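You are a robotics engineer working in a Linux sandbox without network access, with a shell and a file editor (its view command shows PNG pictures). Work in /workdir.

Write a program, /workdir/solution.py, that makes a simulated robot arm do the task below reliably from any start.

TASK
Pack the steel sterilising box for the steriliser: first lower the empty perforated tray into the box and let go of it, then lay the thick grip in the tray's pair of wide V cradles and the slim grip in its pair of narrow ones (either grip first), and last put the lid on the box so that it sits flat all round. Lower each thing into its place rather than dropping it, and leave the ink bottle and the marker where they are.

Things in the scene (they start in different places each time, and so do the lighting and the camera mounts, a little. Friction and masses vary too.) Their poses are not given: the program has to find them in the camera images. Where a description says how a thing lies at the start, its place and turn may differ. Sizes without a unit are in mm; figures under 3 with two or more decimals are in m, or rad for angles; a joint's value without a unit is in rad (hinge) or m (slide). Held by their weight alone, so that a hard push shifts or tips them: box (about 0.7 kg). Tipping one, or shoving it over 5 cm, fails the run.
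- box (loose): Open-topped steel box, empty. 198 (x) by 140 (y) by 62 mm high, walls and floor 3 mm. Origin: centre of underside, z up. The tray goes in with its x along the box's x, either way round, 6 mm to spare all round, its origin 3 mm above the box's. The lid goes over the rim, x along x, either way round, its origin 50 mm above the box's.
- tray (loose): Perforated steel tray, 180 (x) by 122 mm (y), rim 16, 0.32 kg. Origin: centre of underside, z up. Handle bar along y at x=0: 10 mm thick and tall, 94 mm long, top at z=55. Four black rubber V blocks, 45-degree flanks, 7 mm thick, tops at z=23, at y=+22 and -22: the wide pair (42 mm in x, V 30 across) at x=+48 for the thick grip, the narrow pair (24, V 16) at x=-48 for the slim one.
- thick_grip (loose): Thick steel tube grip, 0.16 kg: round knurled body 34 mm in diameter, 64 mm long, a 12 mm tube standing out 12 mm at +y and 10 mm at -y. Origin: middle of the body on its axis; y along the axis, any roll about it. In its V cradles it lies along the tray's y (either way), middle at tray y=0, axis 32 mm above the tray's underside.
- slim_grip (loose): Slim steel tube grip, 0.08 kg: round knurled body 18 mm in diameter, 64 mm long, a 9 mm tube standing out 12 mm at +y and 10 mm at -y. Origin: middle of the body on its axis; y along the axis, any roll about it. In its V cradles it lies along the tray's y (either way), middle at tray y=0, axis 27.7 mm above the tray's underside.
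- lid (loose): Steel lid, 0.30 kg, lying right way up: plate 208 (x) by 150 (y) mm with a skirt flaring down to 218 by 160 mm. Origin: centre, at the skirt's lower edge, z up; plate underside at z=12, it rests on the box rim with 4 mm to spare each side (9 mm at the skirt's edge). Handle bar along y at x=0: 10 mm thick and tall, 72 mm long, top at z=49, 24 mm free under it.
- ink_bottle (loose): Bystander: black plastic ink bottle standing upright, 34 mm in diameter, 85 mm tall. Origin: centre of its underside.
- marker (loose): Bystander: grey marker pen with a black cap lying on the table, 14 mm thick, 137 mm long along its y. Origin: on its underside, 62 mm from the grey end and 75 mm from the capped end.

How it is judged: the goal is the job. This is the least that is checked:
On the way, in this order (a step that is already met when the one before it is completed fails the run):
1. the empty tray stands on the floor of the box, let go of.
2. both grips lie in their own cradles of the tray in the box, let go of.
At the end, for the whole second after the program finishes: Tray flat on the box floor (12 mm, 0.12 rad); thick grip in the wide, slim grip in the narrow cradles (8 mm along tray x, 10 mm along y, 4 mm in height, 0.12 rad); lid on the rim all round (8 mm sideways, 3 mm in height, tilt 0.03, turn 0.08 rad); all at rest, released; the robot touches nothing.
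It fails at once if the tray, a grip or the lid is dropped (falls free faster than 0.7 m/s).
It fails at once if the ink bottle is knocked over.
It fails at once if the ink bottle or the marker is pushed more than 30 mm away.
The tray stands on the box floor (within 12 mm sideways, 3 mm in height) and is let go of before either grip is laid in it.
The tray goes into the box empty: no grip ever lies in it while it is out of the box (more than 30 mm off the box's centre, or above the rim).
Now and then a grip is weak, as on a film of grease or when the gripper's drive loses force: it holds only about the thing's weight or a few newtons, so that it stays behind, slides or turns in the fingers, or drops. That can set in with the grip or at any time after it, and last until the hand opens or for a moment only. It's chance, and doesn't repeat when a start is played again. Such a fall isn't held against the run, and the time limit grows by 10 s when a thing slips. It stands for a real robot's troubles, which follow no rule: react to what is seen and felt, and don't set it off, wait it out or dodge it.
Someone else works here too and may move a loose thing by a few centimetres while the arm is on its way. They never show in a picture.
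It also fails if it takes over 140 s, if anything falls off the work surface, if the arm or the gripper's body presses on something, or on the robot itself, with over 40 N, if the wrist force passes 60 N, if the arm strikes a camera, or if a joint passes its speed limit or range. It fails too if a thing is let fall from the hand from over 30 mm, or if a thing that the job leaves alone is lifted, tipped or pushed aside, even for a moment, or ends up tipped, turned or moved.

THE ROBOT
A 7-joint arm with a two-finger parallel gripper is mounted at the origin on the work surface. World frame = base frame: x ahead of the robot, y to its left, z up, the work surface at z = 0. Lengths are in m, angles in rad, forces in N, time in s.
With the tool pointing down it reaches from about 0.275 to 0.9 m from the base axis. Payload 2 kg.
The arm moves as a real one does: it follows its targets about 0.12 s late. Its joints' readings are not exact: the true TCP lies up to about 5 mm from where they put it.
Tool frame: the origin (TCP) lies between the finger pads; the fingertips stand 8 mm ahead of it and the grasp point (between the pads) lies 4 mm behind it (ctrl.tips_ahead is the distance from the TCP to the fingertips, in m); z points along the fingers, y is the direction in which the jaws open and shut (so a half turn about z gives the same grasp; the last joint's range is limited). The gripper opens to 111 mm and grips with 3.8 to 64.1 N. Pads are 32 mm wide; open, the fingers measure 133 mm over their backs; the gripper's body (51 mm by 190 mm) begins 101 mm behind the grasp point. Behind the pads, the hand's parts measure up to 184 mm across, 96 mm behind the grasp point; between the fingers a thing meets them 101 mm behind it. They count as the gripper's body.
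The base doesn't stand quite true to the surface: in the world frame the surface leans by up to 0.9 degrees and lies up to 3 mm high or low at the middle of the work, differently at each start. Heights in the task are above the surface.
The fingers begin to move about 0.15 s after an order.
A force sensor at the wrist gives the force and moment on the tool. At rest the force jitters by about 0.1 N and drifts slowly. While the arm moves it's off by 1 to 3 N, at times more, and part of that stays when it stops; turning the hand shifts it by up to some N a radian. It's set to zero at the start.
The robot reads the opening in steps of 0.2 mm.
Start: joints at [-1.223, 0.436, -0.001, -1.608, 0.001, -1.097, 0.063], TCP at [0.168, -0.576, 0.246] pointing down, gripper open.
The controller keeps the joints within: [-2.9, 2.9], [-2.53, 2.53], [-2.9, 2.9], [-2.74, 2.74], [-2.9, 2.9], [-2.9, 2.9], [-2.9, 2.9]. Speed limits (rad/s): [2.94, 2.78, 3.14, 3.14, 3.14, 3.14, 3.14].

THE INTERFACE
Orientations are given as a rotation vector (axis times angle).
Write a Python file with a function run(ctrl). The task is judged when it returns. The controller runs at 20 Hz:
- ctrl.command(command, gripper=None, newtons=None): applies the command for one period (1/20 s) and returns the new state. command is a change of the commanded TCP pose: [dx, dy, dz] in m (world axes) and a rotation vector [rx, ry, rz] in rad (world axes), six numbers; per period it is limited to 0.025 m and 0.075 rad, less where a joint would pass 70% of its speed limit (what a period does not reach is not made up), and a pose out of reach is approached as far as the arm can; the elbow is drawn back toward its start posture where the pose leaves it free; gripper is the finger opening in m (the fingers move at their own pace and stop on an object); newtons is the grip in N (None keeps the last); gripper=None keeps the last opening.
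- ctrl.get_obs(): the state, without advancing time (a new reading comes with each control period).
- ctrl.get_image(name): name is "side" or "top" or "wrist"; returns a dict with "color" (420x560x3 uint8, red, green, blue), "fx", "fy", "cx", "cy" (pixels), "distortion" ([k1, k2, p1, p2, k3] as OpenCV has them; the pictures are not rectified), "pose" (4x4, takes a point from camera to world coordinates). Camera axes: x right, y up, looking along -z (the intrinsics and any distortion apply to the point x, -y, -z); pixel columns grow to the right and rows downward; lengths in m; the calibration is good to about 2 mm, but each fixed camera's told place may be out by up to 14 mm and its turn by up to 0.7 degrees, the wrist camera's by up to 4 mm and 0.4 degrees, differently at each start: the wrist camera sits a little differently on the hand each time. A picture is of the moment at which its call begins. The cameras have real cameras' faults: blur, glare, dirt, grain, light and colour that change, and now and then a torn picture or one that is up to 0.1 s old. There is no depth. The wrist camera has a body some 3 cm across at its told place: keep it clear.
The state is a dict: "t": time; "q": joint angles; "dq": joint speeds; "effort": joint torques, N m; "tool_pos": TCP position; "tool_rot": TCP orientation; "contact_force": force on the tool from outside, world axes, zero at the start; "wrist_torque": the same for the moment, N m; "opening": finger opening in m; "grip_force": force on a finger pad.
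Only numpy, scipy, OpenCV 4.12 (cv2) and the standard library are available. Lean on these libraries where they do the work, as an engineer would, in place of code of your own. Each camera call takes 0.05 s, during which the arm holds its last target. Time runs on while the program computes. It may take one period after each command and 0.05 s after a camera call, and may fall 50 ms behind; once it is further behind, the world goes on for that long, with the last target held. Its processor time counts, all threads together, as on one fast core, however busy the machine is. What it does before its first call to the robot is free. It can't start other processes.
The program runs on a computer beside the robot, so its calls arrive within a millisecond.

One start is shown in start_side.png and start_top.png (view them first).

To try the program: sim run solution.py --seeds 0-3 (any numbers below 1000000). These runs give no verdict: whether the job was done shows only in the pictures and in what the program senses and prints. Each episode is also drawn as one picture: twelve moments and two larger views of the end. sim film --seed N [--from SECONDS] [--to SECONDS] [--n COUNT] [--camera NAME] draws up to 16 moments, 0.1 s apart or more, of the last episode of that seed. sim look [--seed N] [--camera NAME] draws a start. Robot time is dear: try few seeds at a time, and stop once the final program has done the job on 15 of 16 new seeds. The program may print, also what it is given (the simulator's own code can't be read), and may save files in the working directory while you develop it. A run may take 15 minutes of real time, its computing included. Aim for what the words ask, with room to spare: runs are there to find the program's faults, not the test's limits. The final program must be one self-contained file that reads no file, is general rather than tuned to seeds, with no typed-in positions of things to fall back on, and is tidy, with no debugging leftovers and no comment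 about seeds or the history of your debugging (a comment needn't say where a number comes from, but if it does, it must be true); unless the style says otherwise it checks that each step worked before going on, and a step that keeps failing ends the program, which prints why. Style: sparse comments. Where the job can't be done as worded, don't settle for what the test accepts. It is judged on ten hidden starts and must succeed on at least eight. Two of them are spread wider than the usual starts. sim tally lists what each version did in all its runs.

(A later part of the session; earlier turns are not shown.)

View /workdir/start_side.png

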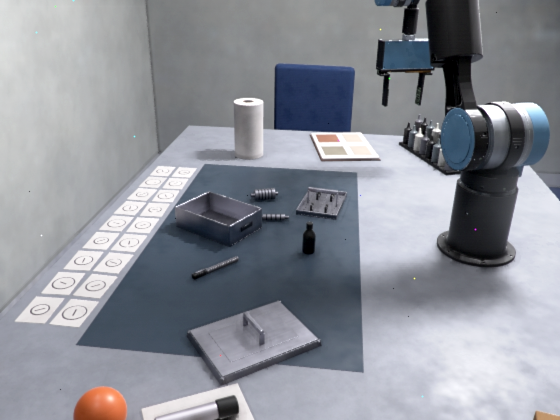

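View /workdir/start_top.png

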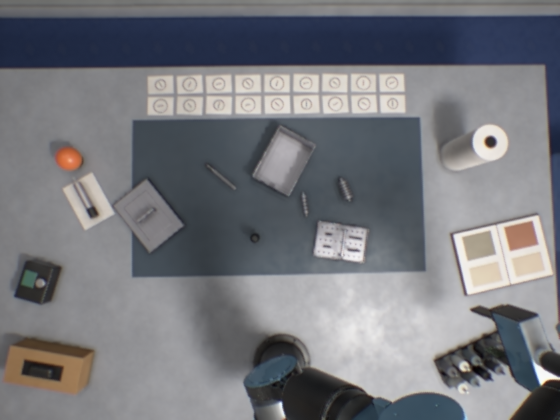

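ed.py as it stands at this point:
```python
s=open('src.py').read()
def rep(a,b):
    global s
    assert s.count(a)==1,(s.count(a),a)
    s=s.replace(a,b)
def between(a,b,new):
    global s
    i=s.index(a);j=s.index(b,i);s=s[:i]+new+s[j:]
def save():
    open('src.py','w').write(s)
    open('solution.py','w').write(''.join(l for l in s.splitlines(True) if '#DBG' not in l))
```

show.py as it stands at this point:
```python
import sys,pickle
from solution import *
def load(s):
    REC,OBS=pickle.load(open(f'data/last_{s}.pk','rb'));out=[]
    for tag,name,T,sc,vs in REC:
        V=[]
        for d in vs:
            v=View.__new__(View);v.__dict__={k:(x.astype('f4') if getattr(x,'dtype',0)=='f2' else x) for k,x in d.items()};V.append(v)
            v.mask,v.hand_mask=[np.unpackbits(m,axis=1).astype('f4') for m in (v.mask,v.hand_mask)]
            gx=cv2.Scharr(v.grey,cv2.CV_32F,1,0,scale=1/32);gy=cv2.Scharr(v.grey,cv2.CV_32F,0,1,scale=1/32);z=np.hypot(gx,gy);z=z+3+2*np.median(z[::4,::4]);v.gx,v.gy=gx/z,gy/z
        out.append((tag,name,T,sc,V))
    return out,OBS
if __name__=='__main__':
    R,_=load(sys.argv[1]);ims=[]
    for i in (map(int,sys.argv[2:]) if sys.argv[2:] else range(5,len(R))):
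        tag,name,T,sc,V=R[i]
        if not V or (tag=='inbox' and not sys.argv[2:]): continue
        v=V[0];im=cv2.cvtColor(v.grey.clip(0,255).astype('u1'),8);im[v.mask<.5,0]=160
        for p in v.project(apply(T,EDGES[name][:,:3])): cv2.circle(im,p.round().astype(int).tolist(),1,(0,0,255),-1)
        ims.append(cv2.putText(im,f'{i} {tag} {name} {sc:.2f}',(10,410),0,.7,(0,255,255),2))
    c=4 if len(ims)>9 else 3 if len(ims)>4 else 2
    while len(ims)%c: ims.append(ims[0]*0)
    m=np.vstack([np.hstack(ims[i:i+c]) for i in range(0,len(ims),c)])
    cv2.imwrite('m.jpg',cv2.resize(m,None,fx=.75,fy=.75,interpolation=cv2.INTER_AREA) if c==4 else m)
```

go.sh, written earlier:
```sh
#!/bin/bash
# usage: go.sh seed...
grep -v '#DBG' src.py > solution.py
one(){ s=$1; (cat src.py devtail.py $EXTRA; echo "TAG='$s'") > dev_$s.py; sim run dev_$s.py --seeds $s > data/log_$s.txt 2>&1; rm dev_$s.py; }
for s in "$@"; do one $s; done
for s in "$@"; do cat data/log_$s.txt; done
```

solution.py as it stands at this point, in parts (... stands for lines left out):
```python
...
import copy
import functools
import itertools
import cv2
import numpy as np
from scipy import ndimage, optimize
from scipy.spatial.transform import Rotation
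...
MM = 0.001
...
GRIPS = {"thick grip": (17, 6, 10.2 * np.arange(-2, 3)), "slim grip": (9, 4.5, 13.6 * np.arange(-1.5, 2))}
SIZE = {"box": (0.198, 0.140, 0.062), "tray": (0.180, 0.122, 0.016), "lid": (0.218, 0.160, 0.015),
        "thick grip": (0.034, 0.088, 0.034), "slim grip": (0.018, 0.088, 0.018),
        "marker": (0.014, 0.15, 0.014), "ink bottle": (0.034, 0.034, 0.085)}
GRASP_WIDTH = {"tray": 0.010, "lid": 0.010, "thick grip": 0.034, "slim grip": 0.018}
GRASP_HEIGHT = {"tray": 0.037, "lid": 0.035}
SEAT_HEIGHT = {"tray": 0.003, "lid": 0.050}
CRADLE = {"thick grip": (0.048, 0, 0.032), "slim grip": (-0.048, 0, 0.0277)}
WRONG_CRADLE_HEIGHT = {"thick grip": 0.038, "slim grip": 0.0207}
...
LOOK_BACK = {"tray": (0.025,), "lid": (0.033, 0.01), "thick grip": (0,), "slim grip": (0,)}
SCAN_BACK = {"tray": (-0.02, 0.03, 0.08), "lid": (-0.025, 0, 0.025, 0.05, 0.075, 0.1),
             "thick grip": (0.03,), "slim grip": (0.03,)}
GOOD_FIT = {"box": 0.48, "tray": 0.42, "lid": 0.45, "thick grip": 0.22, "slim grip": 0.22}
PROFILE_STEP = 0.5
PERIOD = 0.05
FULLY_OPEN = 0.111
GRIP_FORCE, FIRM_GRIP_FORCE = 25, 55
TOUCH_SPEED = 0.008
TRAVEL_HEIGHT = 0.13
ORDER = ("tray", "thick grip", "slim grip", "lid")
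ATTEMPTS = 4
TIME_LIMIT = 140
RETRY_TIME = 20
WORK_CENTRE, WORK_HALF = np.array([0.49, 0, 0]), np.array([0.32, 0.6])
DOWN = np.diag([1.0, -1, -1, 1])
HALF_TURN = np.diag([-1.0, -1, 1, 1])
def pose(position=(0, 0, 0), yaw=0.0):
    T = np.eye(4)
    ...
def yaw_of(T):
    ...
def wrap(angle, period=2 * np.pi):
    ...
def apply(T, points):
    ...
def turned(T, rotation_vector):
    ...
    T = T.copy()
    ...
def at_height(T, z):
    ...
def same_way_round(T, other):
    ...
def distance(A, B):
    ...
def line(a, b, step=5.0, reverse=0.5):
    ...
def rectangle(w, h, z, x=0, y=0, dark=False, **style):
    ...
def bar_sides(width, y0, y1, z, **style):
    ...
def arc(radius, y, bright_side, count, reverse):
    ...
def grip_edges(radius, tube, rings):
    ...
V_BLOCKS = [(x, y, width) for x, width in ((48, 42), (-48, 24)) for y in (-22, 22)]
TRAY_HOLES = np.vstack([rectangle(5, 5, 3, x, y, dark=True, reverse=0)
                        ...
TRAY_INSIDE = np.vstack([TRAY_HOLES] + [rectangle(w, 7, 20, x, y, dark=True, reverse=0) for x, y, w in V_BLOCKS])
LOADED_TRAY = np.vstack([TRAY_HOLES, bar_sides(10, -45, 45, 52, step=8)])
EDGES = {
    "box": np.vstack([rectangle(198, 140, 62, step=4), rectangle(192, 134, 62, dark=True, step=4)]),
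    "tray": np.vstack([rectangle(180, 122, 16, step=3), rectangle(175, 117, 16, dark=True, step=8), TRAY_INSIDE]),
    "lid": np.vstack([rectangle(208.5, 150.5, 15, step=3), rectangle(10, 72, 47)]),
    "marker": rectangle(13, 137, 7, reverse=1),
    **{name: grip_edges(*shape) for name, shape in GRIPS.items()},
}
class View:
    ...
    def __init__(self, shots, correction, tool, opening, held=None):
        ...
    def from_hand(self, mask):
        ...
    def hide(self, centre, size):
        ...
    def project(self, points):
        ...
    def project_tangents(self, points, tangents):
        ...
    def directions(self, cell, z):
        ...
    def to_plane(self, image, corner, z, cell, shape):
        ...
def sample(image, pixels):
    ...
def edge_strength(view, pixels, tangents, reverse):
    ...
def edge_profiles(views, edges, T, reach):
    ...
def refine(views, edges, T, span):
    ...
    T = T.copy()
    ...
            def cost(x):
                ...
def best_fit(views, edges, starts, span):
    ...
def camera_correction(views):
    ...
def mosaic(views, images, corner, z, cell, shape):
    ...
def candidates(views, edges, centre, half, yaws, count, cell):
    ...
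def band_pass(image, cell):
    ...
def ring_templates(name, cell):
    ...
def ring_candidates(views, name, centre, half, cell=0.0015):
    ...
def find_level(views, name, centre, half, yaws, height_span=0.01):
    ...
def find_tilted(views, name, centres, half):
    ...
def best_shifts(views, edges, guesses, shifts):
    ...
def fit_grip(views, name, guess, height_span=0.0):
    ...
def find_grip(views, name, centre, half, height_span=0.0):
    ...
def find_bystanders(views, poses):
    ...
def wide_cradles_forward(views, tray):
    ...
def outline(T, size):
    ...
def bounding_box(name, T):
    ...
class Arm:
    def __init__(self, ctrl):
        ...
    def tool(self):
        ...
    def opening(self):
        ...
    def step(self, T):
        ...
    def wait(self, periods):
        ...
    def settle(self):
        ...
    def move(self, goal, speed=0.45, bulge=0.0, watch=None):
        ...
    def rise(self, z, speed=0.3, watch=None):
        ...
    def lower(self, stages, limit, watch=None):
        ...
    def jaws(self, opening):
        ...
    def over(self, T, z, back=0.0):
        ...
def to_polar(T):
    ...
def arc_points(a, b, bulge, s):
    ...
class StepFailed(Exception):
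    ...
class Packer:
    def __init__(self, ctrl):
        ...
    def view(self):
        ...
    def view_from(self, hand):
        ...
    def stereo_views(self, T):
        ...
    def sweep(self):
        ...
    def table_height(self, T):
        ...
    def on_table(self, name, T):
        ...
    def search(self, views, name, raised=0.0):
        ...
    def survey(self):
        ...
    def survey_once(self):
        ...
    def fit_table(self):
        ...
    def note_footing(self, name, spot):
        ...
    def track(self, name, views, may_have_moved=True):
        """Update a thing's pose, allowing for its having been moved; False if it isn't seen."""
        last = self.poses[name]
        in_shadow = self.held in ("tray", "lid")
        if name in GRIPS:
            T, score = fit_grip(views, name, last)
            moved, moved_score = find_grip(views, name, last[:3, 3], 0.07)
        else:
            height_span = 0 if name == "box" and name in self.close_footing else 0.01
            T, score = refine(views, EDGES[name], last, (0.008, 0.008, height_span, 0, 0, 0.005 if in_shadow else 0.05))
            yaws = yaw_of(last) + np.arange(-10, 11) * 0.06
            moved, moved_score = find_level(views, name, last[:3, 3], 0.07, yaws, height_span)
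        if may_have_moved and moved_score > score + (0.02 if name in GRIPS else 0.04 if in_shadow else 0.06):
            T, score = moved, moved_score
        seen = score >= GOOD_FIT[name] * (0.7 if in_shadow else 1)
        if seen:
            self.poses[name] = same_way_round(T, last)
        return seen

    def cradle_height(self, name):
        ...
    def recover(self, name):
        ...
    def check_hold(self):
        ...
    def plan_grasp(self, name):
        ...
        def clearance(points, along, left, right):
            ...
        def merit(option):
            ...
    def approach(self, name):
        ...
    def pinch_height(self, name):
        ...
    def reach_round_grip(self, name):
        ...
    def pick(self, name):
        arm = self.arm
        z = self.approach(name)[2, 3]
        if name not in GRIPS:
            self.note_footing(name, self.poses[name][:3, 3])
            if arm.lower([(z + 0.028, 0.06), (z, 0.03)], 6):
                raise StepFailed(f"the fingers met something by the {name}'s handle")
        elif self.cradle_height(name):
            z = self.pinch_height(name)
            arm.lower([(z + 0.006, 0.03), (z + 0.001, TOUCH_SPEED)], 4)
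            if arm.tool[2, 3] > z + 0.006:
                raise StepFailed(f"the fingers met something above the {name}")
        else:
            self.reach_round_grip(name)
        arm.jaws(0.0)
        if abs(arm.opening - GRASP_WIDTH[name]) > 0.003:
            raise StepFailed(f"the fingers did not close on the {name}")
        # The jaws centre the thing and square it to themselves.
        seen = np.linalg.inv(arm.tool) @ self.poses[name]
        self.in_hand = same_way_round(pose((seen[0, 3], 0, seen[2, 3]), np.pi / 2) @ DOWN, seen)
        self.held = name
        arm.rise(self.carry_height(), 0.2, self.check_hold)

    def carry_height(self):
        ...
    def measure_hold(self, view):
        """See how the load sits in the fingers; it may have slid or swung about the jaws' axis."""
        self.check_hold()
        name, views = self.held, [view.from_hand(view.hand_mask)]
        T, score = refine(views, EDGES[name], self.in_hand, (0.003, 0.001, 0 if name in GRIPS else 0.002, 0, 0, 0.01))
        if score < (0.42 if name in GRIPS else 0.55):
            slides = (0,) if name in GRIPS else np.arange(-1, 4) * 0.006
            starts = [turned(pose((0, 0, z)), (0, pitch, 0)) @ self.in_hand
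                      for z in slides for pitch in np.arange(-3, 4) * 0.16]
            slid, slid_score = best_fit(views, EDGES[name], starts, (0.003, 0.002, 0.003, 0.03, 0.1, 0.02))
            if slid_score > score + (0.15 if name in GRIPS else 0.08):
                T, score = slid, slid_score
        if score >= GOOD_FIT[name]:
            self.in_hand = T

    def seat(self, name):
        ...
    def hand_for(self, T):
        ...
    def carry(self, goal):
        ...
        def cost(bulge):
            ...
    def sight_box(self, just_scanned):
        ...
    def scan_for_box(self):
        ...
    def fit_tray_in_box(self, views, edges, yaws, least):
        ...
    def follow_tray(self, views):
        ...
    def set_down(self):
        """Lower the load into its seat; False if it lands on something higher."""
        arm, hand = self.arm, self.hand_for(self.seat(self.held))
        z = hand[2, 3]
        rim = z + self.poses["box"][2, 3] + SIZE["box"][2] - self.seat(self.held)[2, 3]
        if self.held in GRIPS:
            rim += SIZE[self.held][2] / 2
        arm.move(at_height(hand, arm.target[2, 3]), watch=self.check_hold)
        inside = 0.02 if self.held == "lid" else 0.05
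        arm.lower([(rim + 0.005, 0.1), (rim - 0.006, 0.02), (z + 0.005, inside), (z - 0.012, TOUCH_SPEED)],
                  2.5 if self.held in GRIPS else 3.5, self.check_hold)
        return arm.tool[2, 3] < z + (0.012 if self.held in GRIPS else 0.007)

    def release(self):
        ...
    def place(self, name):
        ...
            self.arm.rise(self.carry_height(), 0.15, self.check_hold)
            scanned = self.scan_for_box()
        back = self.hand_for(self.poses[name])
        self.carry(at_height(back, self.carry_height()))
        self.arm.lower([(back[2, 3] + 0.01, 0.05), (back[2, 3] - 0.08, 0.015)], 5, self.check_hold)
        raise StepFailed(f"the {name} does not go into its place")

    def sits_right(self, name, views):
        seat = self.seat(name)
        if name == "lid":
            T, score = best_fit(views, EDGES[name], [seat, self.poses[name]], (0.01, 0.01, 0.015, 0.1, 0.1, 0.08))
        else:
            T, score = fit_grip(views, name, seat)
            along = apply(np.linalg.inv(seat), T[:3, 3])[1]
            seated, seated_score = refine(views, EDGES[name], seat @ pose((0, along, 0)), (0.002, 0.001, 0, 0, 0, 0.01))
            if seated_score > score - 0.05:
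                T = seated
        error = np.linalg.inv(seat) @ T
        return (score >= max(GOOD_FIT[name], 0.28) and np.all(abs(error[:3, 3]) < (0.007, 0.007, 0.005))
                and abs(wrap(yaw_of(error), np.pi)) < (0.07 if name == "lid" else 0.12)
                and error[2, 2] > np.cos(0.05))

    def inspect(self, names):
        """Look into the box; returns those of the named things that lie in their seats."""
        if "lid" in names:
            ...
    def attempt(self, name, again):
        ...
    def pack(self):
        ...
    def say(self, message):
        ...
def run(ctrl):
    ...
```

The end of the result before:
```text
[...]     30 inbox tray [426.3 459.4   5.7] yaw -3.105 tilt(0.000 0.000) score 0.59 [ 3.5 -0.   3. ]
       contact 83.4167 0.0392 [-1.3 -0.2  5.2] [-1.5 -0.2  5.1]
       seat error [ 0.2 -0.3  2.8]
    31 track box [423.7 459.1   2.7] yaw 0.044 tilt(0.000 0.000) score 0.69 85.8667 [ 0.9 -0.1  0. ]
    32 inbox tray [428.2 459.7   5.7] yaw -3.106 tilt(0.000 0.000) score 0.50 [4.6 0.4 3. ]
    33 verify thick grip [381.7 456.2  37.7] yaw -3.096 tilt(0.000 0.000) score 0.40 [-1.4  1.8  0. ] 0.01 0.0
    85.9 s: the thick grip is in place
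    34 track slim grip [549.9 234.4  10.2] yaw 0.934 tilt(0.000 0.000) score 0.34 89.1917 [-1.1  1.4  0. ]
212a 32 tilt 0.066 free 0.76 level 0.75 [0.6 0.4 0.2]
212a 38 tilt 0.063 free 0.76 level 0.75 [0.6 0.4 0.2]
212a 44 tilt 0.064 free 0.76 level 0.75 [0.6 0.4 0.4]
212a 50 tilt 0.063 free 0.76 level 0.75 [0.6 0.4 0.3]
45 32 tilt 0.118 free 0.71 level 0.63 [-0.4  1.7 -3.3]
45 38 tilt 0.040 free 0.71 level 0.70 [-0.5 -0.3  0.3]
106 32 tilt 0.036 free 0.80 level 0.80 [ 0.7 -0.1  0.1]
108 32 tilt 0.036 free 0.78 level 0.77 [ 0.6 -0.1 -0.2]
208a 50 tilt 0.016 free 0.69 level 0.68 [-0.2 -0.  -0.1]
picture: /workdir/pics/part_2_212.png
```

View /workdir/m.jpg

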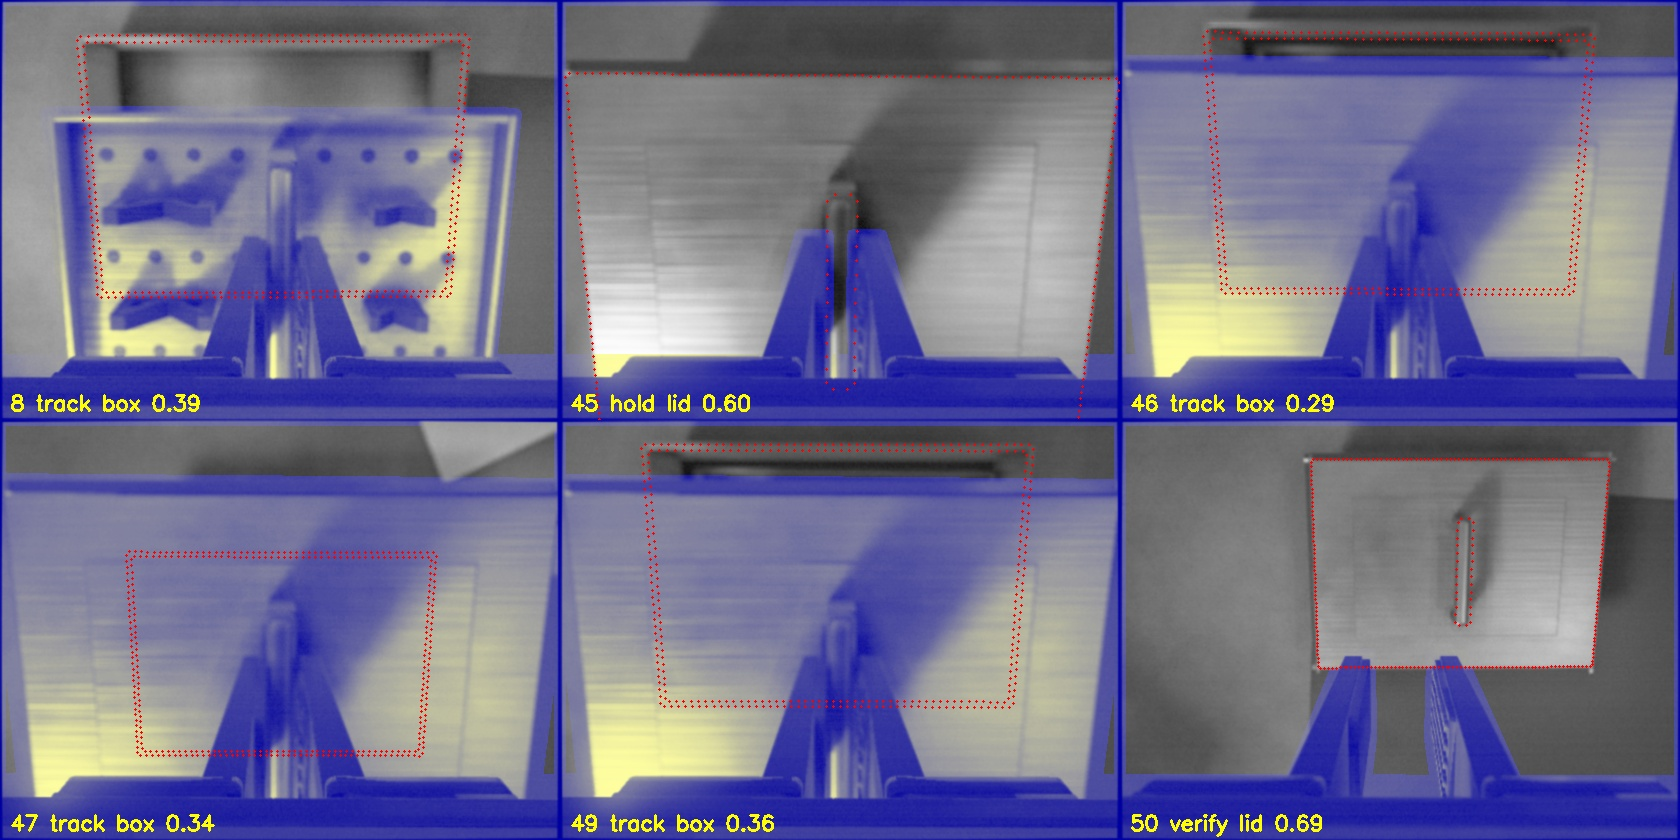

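```bash
cd /workdir; python3 - <<'E'
from ed import *
between('    def sits_right','        error = np.linalg.inv(seat)','''    def sits_right(self, name, views):
        """A tilt of the lid or a sideways offset of a grip counts only if it fits the pictures clearly better."""
        seat, edges = self.seat(name), EDGES[name]
        if name == "lid":
            T, score = best_fit(views, edges, [seat, self.poses[name]], (0.01, 0.01, 0.015, 0.1, 0.1, 0.08))
            seated, seated_score = refine(views, edges, pose(T[:3, 3], yaw_of(T)), (0.003, 0.003, 0.003, 0, 0, 0.02))
        else:
            T, score = fit_grip(views, name, seat)
            along = apply(np.linalg.inv(seat), T[:3, 3])[1]
            seated, seated_score = refine(views, edges, seat @ pose((0, along, 0)), (0.002, 0.001, 0, 0, 0, 0.01))
        if seated_score > score - 0.045:
            T = seated
''')
rep('(0.007, 0.007, 0.005))','(0.007, 0.007, 0.004))')
rep('''            T, score = refine(views, EDGES[name], last, (0.008, 0.008, height_span, 0, 0, 0.005 if in_shadow else 0.05))
''','''            spans = [(xy, xy, height_span, 0, 0, 0.005 if in_shadow else 0.05) for xy in (0.001, 0.008)]
            T, score = max((refine(views, EDGES[name], last, span) for span in spans), key=lambda fit: fit[1])
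''')
rep('(0.7 if in_shadow else 1)','(0.5 if in_shadow else 1)')
rep('''        arm.jaws(0.0)
''','''        arm.jaws(0.0)
        if arm.obs["grip_force"] < 0.8 * GRIP_FORCE:
            self.say(f"weak hold on the {name}, gripping again")
            arm.jaws(arm.opening + 0.008)
            arm.jaws(0.0)
''')
rep('''        name, views = self.held, [view.from_hand(view.hand_mask)]
''','''        name, views = self.held, [view.from_hand(view.hand_mask)]
        if name in GRIPS and 0.7 < self.arm.opening / GRASP_WIDTH[name] < 0.94:
            # The jaws stand at a chord, so the grip's axis has sunk past the fingertips.
            self.in_hand[2, 3] = self.ctrl.tips_ahead + np.sqrt(GRASP_WIDTH[name] ** 2 - self.arm.opening ** 2) / 2
''')
rep('(0.012 if self.held in GRIPS else 0.007)','(0.016 if self.held in GRIPS else 0.007)')
save()
E
awk 'length>120{print FNR": "length}' solution.py; md5sum solution.py
python3 - <<'E'
from show import *
R,_=load('208a');last=R[41][2] if R[41][1]=='box' else [r for r in R[:45] if r[1]=='box'][-1][2]
for sp in (.001,.008):
    T,s=refine(R[46][4],EDGES['box'],last,(sp,sp,0,0,0,.005));print(T[:3,3],s)
E
EXTRA=inj_box.py ./go.sh 208 | grep -E "^seed|peaks| s: |INJ|track box|Error"; sim run solution.py --seeds 212
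```

```text
a4c31585dba9c75a46e2237446851b35  solution.py
[0.42407334 0.45938749 0.00267589] 0.3082644139999459
[0.42362542 0.45355143 0.00267589] 0.28982834153396614
seed 208: ran (101.29 s, 8.04 s of it while the program computed)
  peaks (forces smoothed over 0.04 s; joint_speed as a share of its limit): {'wrist_N': 26.88, 'joint_speed': 0.3}
    INJECT box belief tray 0.012 0.014 -0.13
    8 track box [423.3 458.6   4.9] yaw 0.041 tilt(0.000 0.000) score 0.47 25.55 [-14.2 -15.1   4. ]
    9 track box [424.3 458.9   3.1] yaw 0.046 tilt(0.000 0.000) score 0.45 29.1167 [-13.2 -14.7   2.3]
    11 track box [424.  459.4   3.8] yaw 0.049 tilt(0.000 0.000) score 0.37 30.3417 [-0.3  0.5  0.7]
    12 track box [423.7 459.1   2.7] yaw 0.044 tilt(0.000 0.000) score 0.70 37.1667 [-0.3 -0.3 -1.1]
    37.2 s: the tray is in place
    17 track box [422.8 459.2   2.7] yaw 0.045 tilt(0.000 0.000) score 0.66 48.8583 [-0.8  0.1  0. ]
    19 track box [423.7 459.2   2.7] yaw 0.044 tilt(0.000 0.000) score 0.69 54.4833 [ 0.8 -0.1  0. ]
    54.5 s: the thick grip is in place
    INJECT box belief slim grip 0.007 -0.017 -0.16
    25 track box [423.6 459.8   2.7] yaw 0.042 tilt(0.000 0.000) score 0.69 66.6167 [-8.3 17.4  0. ]
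    26 track box [424.5 459.3   2.7] yaw 0.043 tilt(0.000 0.000) score 0.72 67.9083 [-7.4 16.8  0. ]
    28 track box [423.3 459.6   2.7] yaw 0.044 tilt(0.000 0.000) score 0.74 69.25 [-1.2  0.3  0. ]
    30 track box [423.8 459.    2.7] yaw 0.043 tilt(0.000 0.000) score 0.69 75.025 [ 0.5 -0.6  0. ]
    75.0 s: the slim grip is in place
    INJECT box belief lid 0.005 0.028 -0.11
    37 track box [427.3 487.9   2.7] yaw -0.069 tilt(0.000 0.000) score 0.06 86.7667 [-0.1  0.7  0. ]
    38 track box [424.  458.3   2.7] yaw 0.035 tilt(0.000 0.000) score 0.37 91.5667 [ -3.4 -29.    0. ]
    40 track box [423.6 453.1   2.7] yaw 0.041 tilt(0.000 0.000) score 0.32 93.5417 [-0.4 -5.2  0. ]
    99.8 s: the lid is in place
seed 208 drawn, picture: /workdir/pics/film_56_208.png
seed 212: ran (81.21 s, 6.01 s of it while the program computed)
  peaks (forces smoothed over 0.04 s; joint_speed as a share of its limit): {'wrist_N': 27.0, 'joint_speed': 0.38}
  printed:
    31.2 s: the tray is in place
    47.0 s: the thick grip is in place
    64.3 s: the slim grip is in place
    79.9 s: the lid is in place
seed 212 drawn, picture: /workdir/pics/film_57_212.png
1 run
```

```bash
cd /workdir; python3 - <<'E'
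from ed import *
between('            height_span = 0 if name == "box"','            yaws = yaw_of(last)','''            well_known = name == "box" and name in self.close_footing
            xy_span, height_span = 0.001 if well_known and in_shadow else 0.008, 0 if well_known else 0.01
            span = (xy_span, xy_span, height_span, 0, 0, 0.005 if in_shadow else 0.05)
            T, score = refine(views, EDGES[name], last, span)
''')
save()
E
md5sum solution.py; for r in 300-303 304-307 308-311 312-315; do sim run solution.py --seeds $r | grep -v -E "printed|^4 run"; done | tee data/final2.txt
```

```text
6db7a4e06cd33f259c37fa3fb7f9438c  solution.py
seed 300: ran (80.1 s, 6.2 s of it while the program computed)
  peaks (forces smoothed over 0.04 s; joint_speed as a share of its limit): {'wrist_N': 26.27, 'joint_speed': 0.39}; upsets: ['tray was moved 15 mm at 14.2 s']
    28.6 s: the tray is in place
    45.6 s: the thick grip is in place
    61.9 s: the slim grip is in place
    78.8 s: the lid is in place
seed 301: ran (79.39 s, 6.39 s of it while the program computed)
  peaks (forces smoothed over 0.04 s; joint_speed as a share of its limit): {'wrist_N': 22.65, 'joint_speed': 0.37}; upsets: ['tray was moved 23 mm at 14.1 s']
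    30.4 s: the tray is in place
    45.4 s: the thick grip is in place
    62.8 s: the slim grip is in place
    78.0 s: the lid is in place
seed 302: ran (82.29 s, 5.94 s of it while the program computed)
  peaks (forces smoothed over 0.04 s; joint_speed as a share of its limit): {'wrist_N': 16.76, 'joint_speed': 0.33}; upsets: ['tray was moved 35 mm at 14.5 s']
    30.2 s: the tray is in place
    47.6 s: the thick grip is in place
    63.2 s: the slim grip is in place
    80.9 s: the lid is in place
seed 303: ran (85.26 s, 6.41 s of it while the program computed)
  peaks (forces smoothed over 0.04 s; joint_speed as a share of its limit): {'wrist_N': 32.91, 'joint_speed': 0.38}
    30.5 s: the tray is in place
    47.7 s: the thick grip is in place
    66.1 s: the slim grip is in place
    83.9 s: the lid is in place
seed 300 drawn, picture: /workdir/pics/film_61_300.png
seed 301 drawn, picture: /workdir/pics/film_61_301.png
seed 302 drawn, picture: /workdir/pics/film_61_302.png
seed 303 drawn, picture: /workdir/pics/film_61_303.png
seed 304: ran (83.47 s, 5.77 s of it while the program computed)
  peaks (forces smoothed over 0.04 s; joint_speed as a share of its limit): {'wrist_N': 15.53, 'joint_speed': 0.31}
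    31.6 s: the tray is in place
    49.9 s: the thick grip is in place
    67.0 s: the slim grip is in place
    82.2 s: the lid is in place
seed 305: ran (82.02 s, 5.72 s of it while the program computed)
  peaks (forces smoothed over 0.04 s; joint_speed as a share of its limit): {'wrist_N': 24.61, 'joint_speed': 0.29}; upsets: ['tray was moved 32 mm at 15.1 s']
    31.3 s: the tray is in place
    46.0 s: the thick grip is in place
    64.4 s: the slim grip is in place
    80.7 s: the lid is in place
seed 306: ran (77.15 s, 6.25 s of it while the program computed)
  peaks (forces smoothed over 0.04 s; joint_speed as a share of its limit): {'wrist_N': 16.25, 'joint_speed': 0.38}; upsets: ['tray was moved 31 mm at 14.2 s']
    29.2 s: the tray is in place
    43.9 s: the thick grip is in place
    59.0 s: the slim grip is in place
    75.8 s: the lid is in place
seed 307: ran (77.34 s, 5.84 s of it while the program computed)
  peaks (forces smoothed over 0.04 s; joint_speed as a share of its limit): {'wrist_N': 26.89, 'joint_speed': 0.34}
    28.6 s: the tray is in place
    44.3 s: the thick grip is in place
    60.6 s: the slim grip is in place
    76.0 s: the lid is in place
seed 304 drawn, picture: /workdir/pics/film_65_304.png
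seed 305 drawn, picture: /workdir/pics/film_65_305.png
seed 306 drawn, picture: /workdir/pics/film_65_306.png
seed 307 drawn, picture: /workdir/pics/film_65_307.png
seed 308: ran (82.7 s, 5.95 s of it while the program computed)
  peaks (forces smoothed over 0.04 s; joint_speed as a share of its limit): {'wrist_N': 28.64, 'joint_speed': 0.37}; upsets: ['tray was moved 21 mm at 14.9 s']
    29.3 s: the tray is in place
    47.0 s: the thick grip is in place
    63.7 s: the slim grip is in place
    81.4 s: the lid is in place
seed 309: ran (85.08 s, 6.18 s of it while the program computed)
  peaks (forces smoothed over 0.04 s; joint_speed as a share of its limit): {'wrist_N': 16.17, 'joint_speed': 0.26}
    31.7 s: the tray is in place
    48.9 s: the thick grip is in place
    65.6 s: the slim grip is in place
    83.7 s: the lid is in place
seed 310: ran (79.71 s, 5.96 s of it while the program computed)
  peaks (forces smoothed over 0.04 s; joint_speed as a share of its limit): {'wrist_N': 16.24, 'joint_speed': 0.37}
    29.7 s: the tray is in place
    45.5 s: the thick grip is in place
    51.9 s: weak hold on the slim grip, gripping again
    60.6 s: the slim grip is in place
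    78.4 s: the lid is in place
seed 311: ran (78.08 s, 5.68 s of it while the program computed)
  peaks (forces smoothed over 0.04 s; joint_speed as a share of its limit): {'wrist_N': 21.56, 'joint_speed': 0.31}
    29.7 s: the tray is in place
    44.7 s: the thick grip is in place
    59.7 s: the slim grip is in place
    76.7 s: the lid is in place
seed 308 drawn, picture: /workdir/pics/film_69_308.png
seed 309 drawn, picture: /workdir/pics/film_69_309.png
seed 310 drawn, picture: /workdir/pics/film_69_310.png
seed 311 drawn, picture: /workdir/pics/film_69_311.png
seed 312: ran (80.01 s, 5.31 s of it while the program computed)
  peaks (forces smoothed over 0.04 s; joint_speed as a share of its limit): {'wrist_N': 23.56, 'joint_speed': 0.3}; upsets: ['tray was moved 31 mm at 14.5 s']
    30.7 s: the tray is in place
    45.6 s: the thick grip is in place
    61.5 s: the slim grip is in place
    78.7 s: the lid is in place
seed 313: ran (77.56 s, 5.51 s of it while the program computed)
  peaks (forces smoothed over 0.04 s; joint_speed as a share of its limit): {'wrist_N': 21.22, 'joint_speed': 0.39}; upsets: ['tray was moved 16 mm at 13.4 s']
    28.9 s: the tray is in place
    44.3 s: the thick grip is in place
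    60.7 s: the slim grip is in place
    76.3 s: the lid is in place
seed 314: ran (113.04 s, 7.44 s of it while the program computed)
  peaks (forces smoothed over 0.04 s; joint_speed as a share of its limit): {'wrist_N': 26.35, 'joint_speed': 0.37}; upsets: ['tray was moved 18 mm at 13.7 s']
    28.2 s: the tray is in place
    45.7 s: the thick grip is in place
    61.4 s: the slim grip is not in place
    77.7 s: the slim grip is not in place
    94.2 s: the slim grip is in place
    111.7 s: the lid is in place
seed 315: ran (77.7 s, 5.6 s of it while the program computed)
  peaks (forces smoothed over 0.04 s; joint_speed as a share of its limit): {'wrist_N': 31.39, 'joint_speed': 0.37}
    29.1 s: the tray is in place
    46.0 s: the thick grip is in place
    60.6 s: the slim grip is in place
    76.3 s: the lid is in place
seed 312 drawn, picture: /workdir/pics/film_73_312.png
seed 313 drawn, picture: /workdir/pics/film_73_313.png
seed 314 drawn, picture: /workdir/pics/film_73_314.png
seed 315 drawn, picture: /workdir/pics/film_73_315.png
```

```bash
cd /workdir; python3 - <<'E'
import re,subprocess,cv2,glob,numpy as np
txt=open('data/final2.txt').read();A=[];B=[]
for s in range(300,316):
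    blk=txt[txt.index(f'seed {s}: ran'):];t=float(re.search(r'([\d.]+) s: the slim grip is in place',blk)[1])
    f=subprocess.run(f'sim film --seed {s} --from {t-.4} --to {t-.3} --n 1 --camera wrist',shell=True,capture_output=True,text=True).stdout.split()[-1]
    im=cv2.imread(f)
    ys,xs=np.nonzero(im.max(2)>0);im=im[:ys.max()+1,:xs.max()+1]
    A.append(cv2.putText(cv2.resize(im,(400,300)),str(s),(330,25),0,.8,(0,0,255),2))
    e=cv2.imread(glob.glob(f'pics/film_*_{s}.png')[0]);B.append(np.hstack([e[:225,:300],e[450:675,900:],cv2.resize(e[675:,:600],(300,225),interpolation=cv2.INTER_AREA)]))
cv2.imwrite('m.jpg',np.vstack([np.hstack(A[i:i+4]) for i in range(0,16,4)]))
cv2.imwrite('m2.jpg',np.vstack([np.hstack(B[i:i+2]) for i in range(0,16,2)]))
E
cp $(sim film --seed 314 --from 56 --to 94 --n 16 --camera wrist | cut -d' ' -f2) m3.png; sim tally solution.py | tail -20
```

View /workdir/m.jpg

View /workdir/m2.jpg

View /workdir/m3.png

```text
versions 1-25: 31 runs
version 26, dev_107.py: 1 runs, on seeds 107; peak wrist force 16 N, highest fall 0 mm, largest shift of a thing to be left alone 0 mm
version 27, dev_102.py: 1 runs, on seeds 102; peak wrist force 26 N, highest fall 0 mm, largest shift of a thing to be left alone 0 mm
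version 28, dev_104.py: 1 runs, on seeds 104; peak wrist force 19 N, highest fall 0 mm, largest shift of a thing to be left alone 0 mm
version 29, dev_105.py: 1 runs, on seeds 105; peak wrist force 23 N, highest fall 0 mm, largest shift of a thing to be left alone 0 mm
version 30, dev_108.py: 1 runs, on seeds 108; peak wrist force 12 N, highest fall 0 mm, largest shift of a thing to be left alone 0 mm
version 31, dev_109.py: 1 runs, on seeds 109; peak wrist force 24 N, highest fall 0 mm, largest shift of a thing to be left alone 0 mm
version 32, solution.py: 16 runs, on seeds 200-215; peak wrist force 35 N, highest fall 0 mm, largest shift of a thing to be left alone 0 mm
version 33, dev_208.py: 1 runs, on seeds 208; peak wrist force 26 N, highest fall 0 mm, largest shift of a thing to be left alone 0 mm
version 34, dev_212.py: 1 runs, on seeds 212; peak wrist force 29 N, highest fall 0 mm, largest shift of a thing to be left alone 0 mm
version 35, dev_208.py: 1 runs, on seeds 208; peak wrist force 27 N, highest fall 0 mm, largest shift of a thing to be left alone 0 mm
version 36, solution.py: 1 runs, on seeds 212; peak wrist force 27 N, highest fall 0 mm, largest shift of a thing to be left alone 0 mm
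version 37, solution.py as it stands: 16 runs, on seeds 300-315; peak wrist force 33 N, highest fall 0 mm, largest shift of a thing to be left alone 0 mm
```

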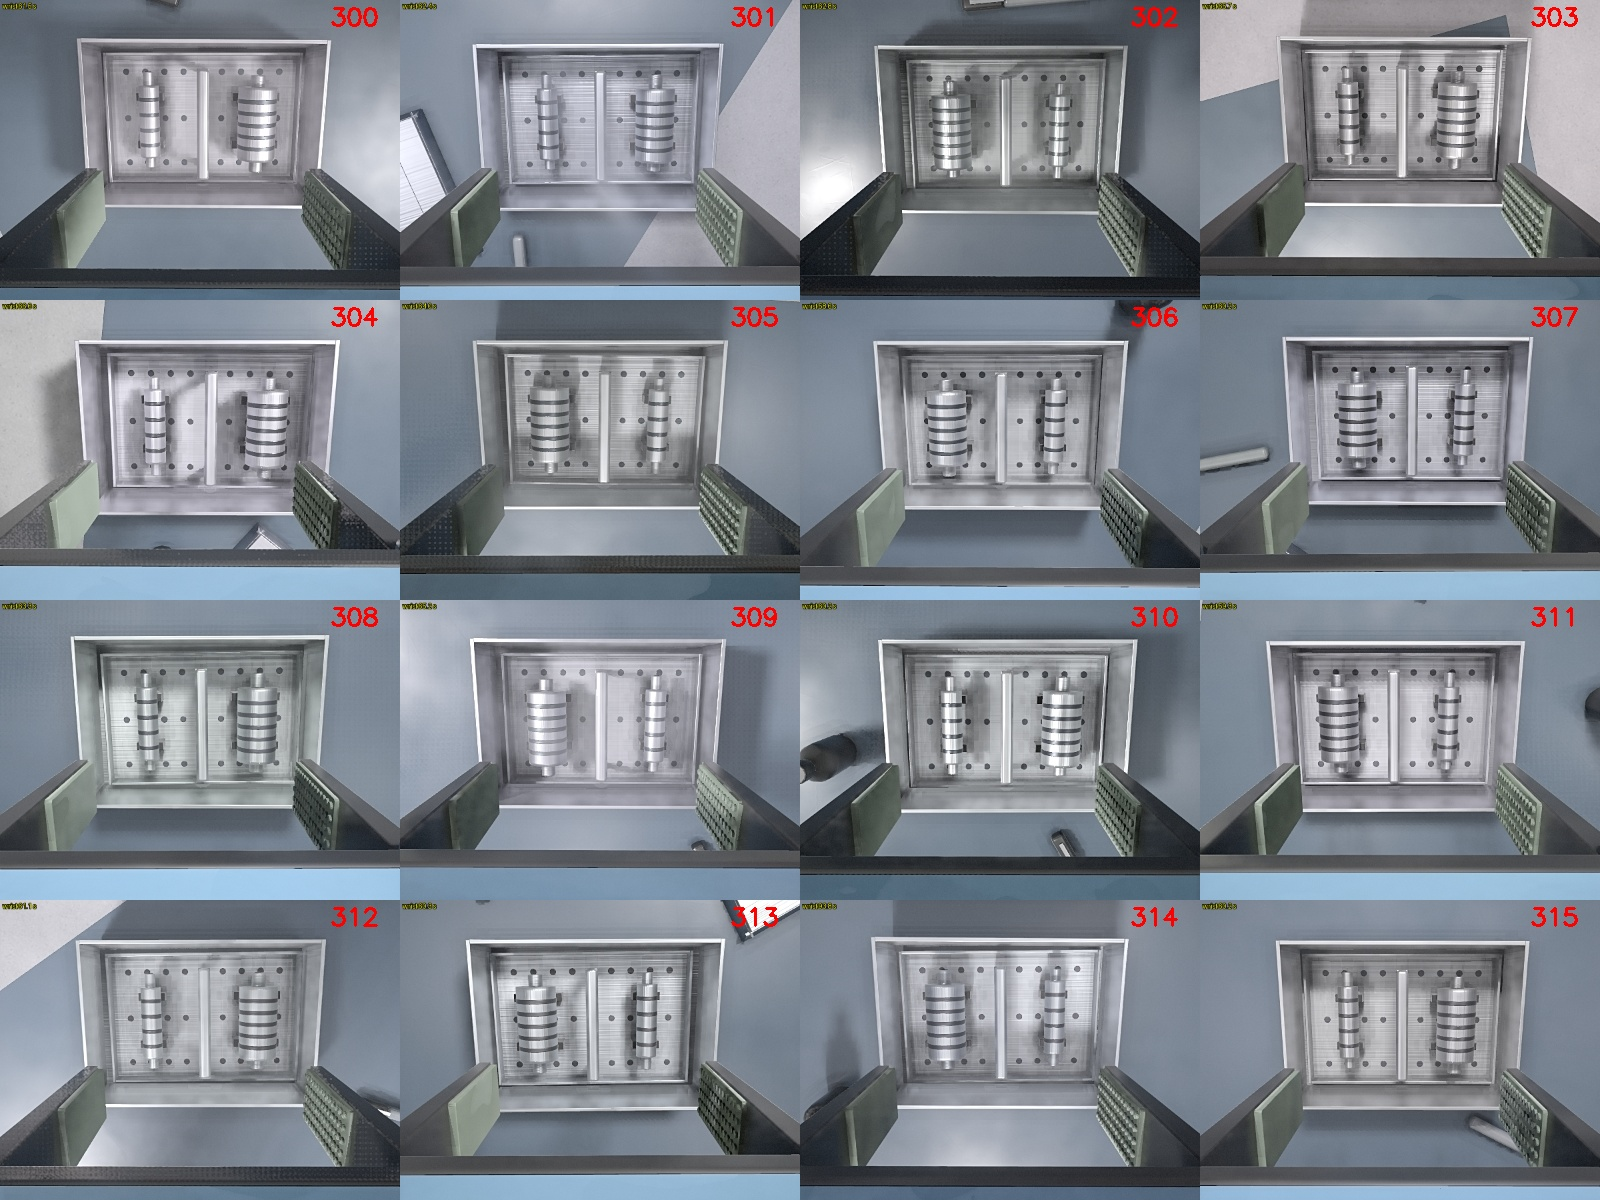

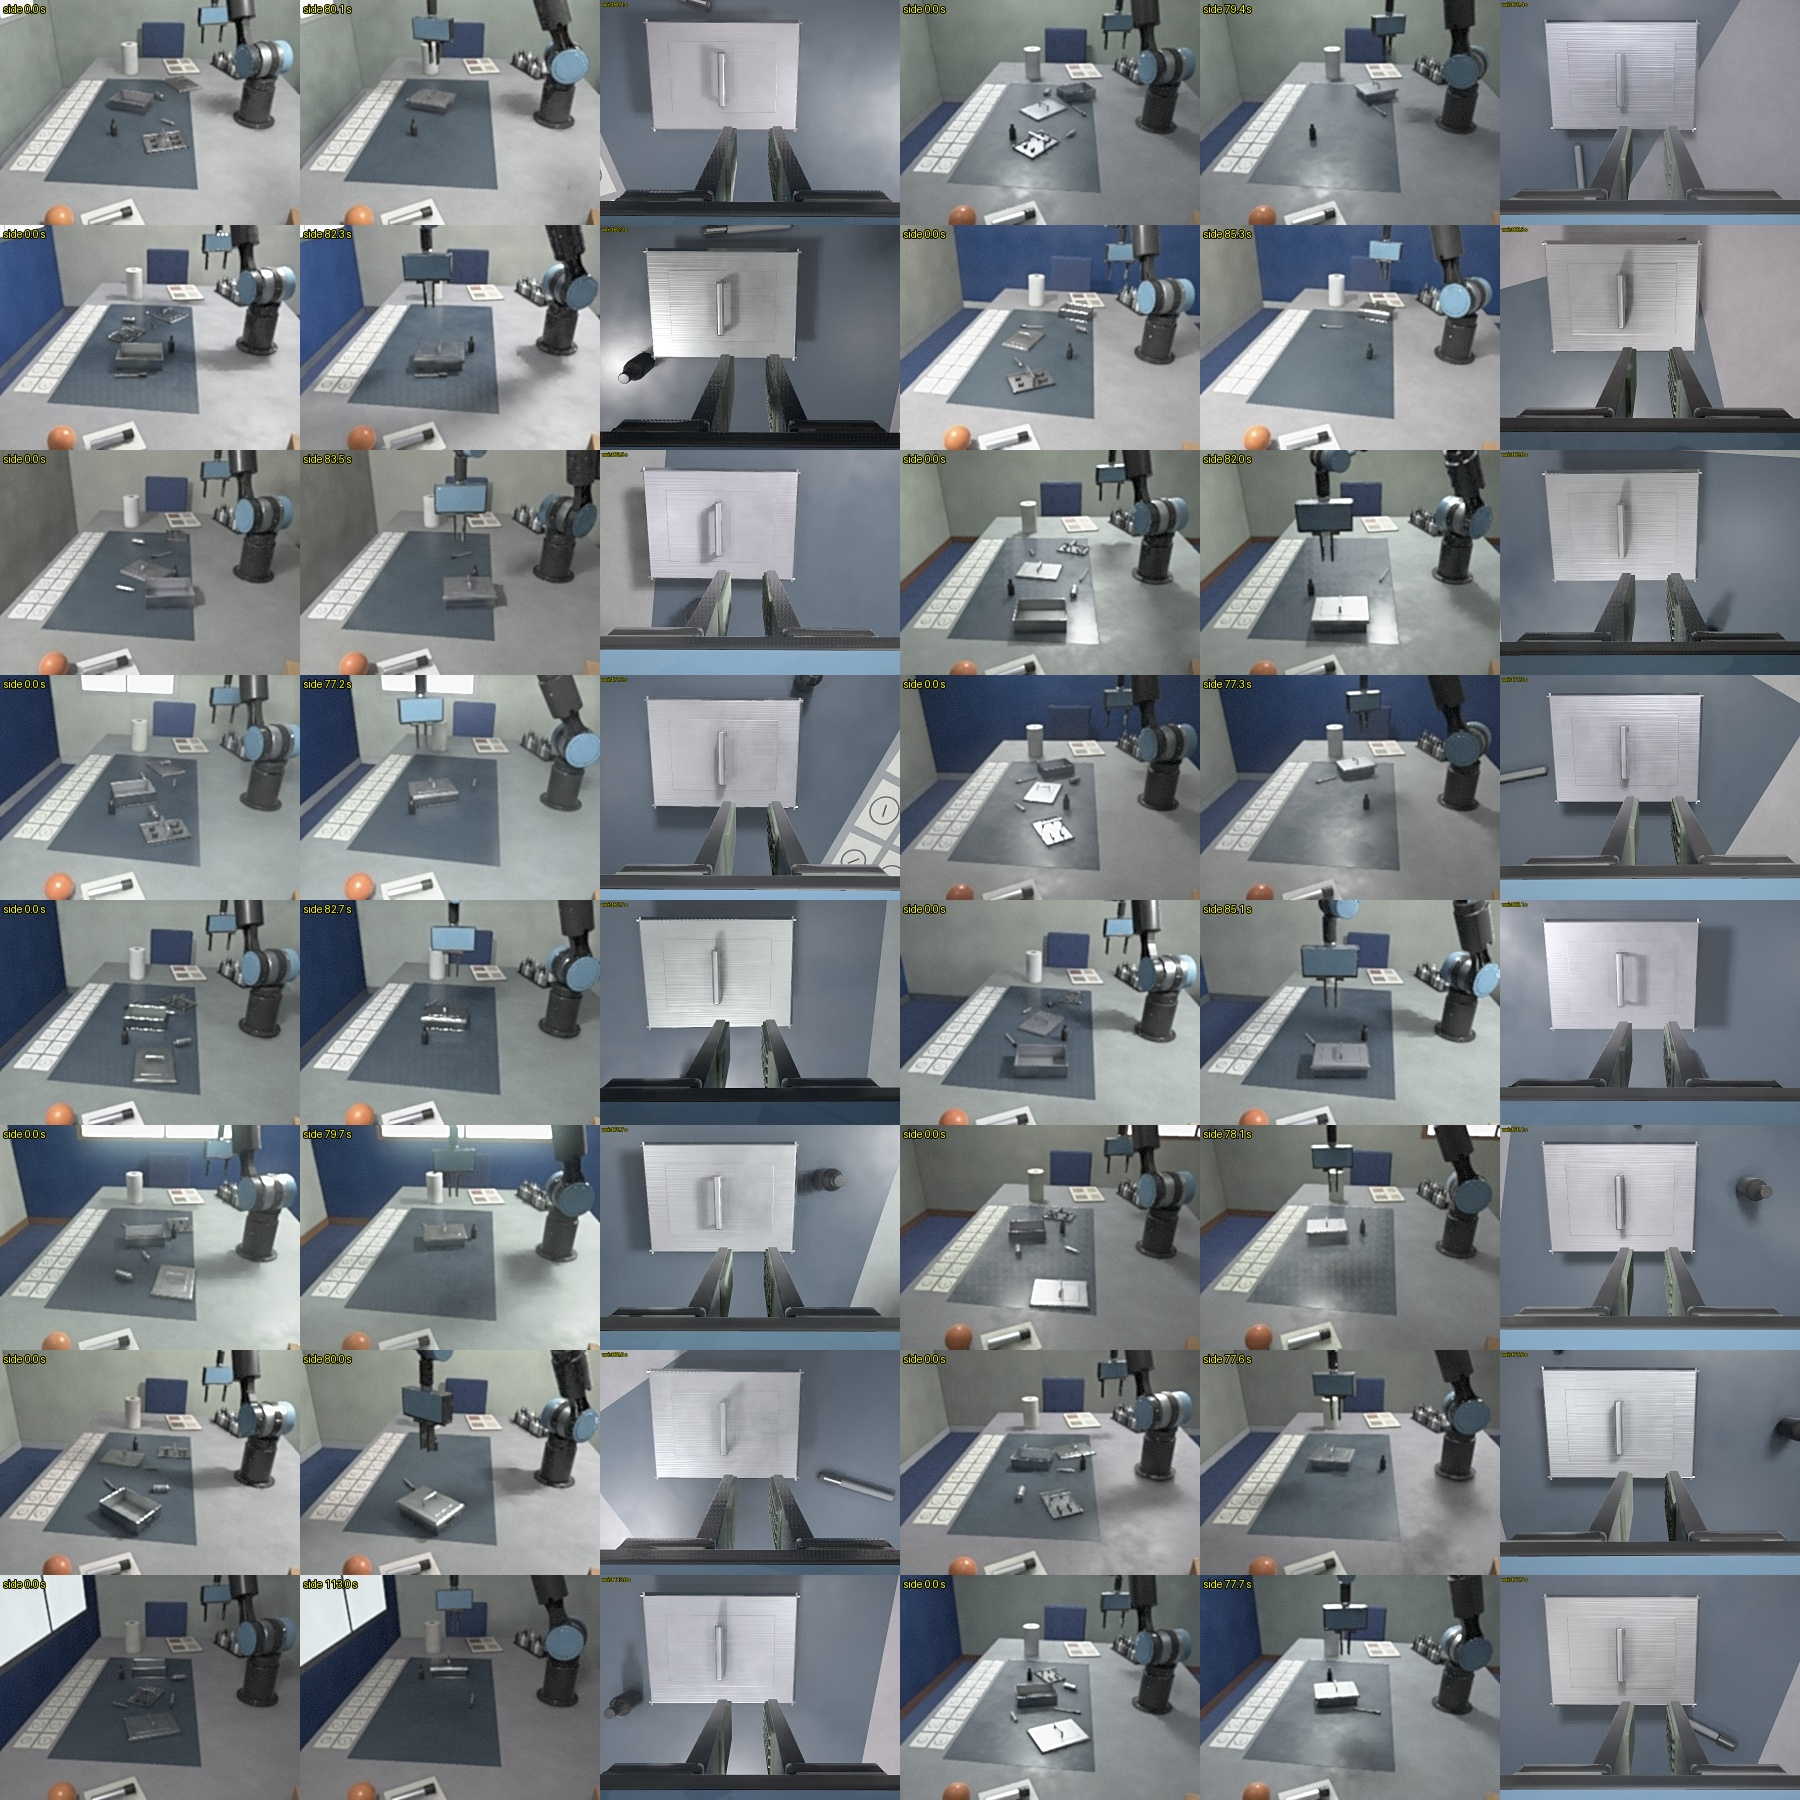

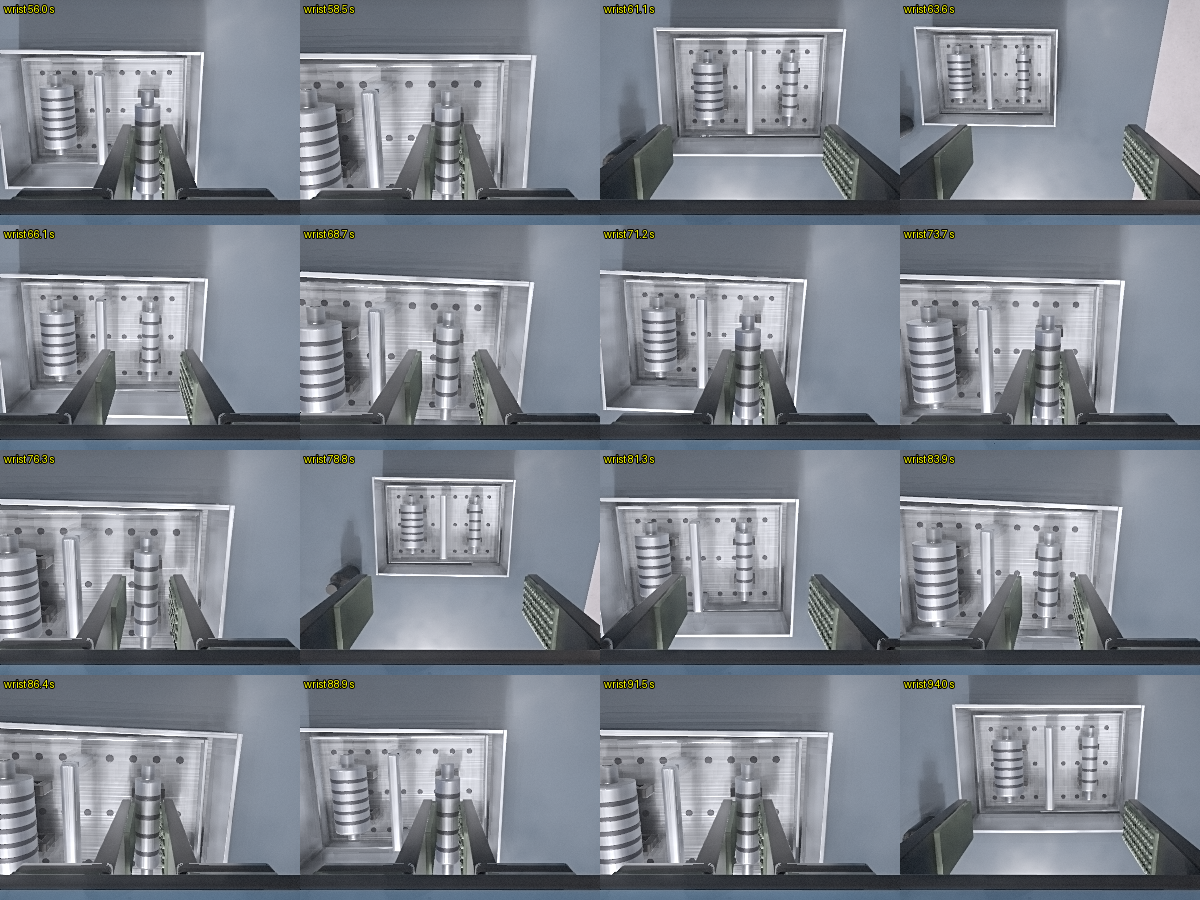

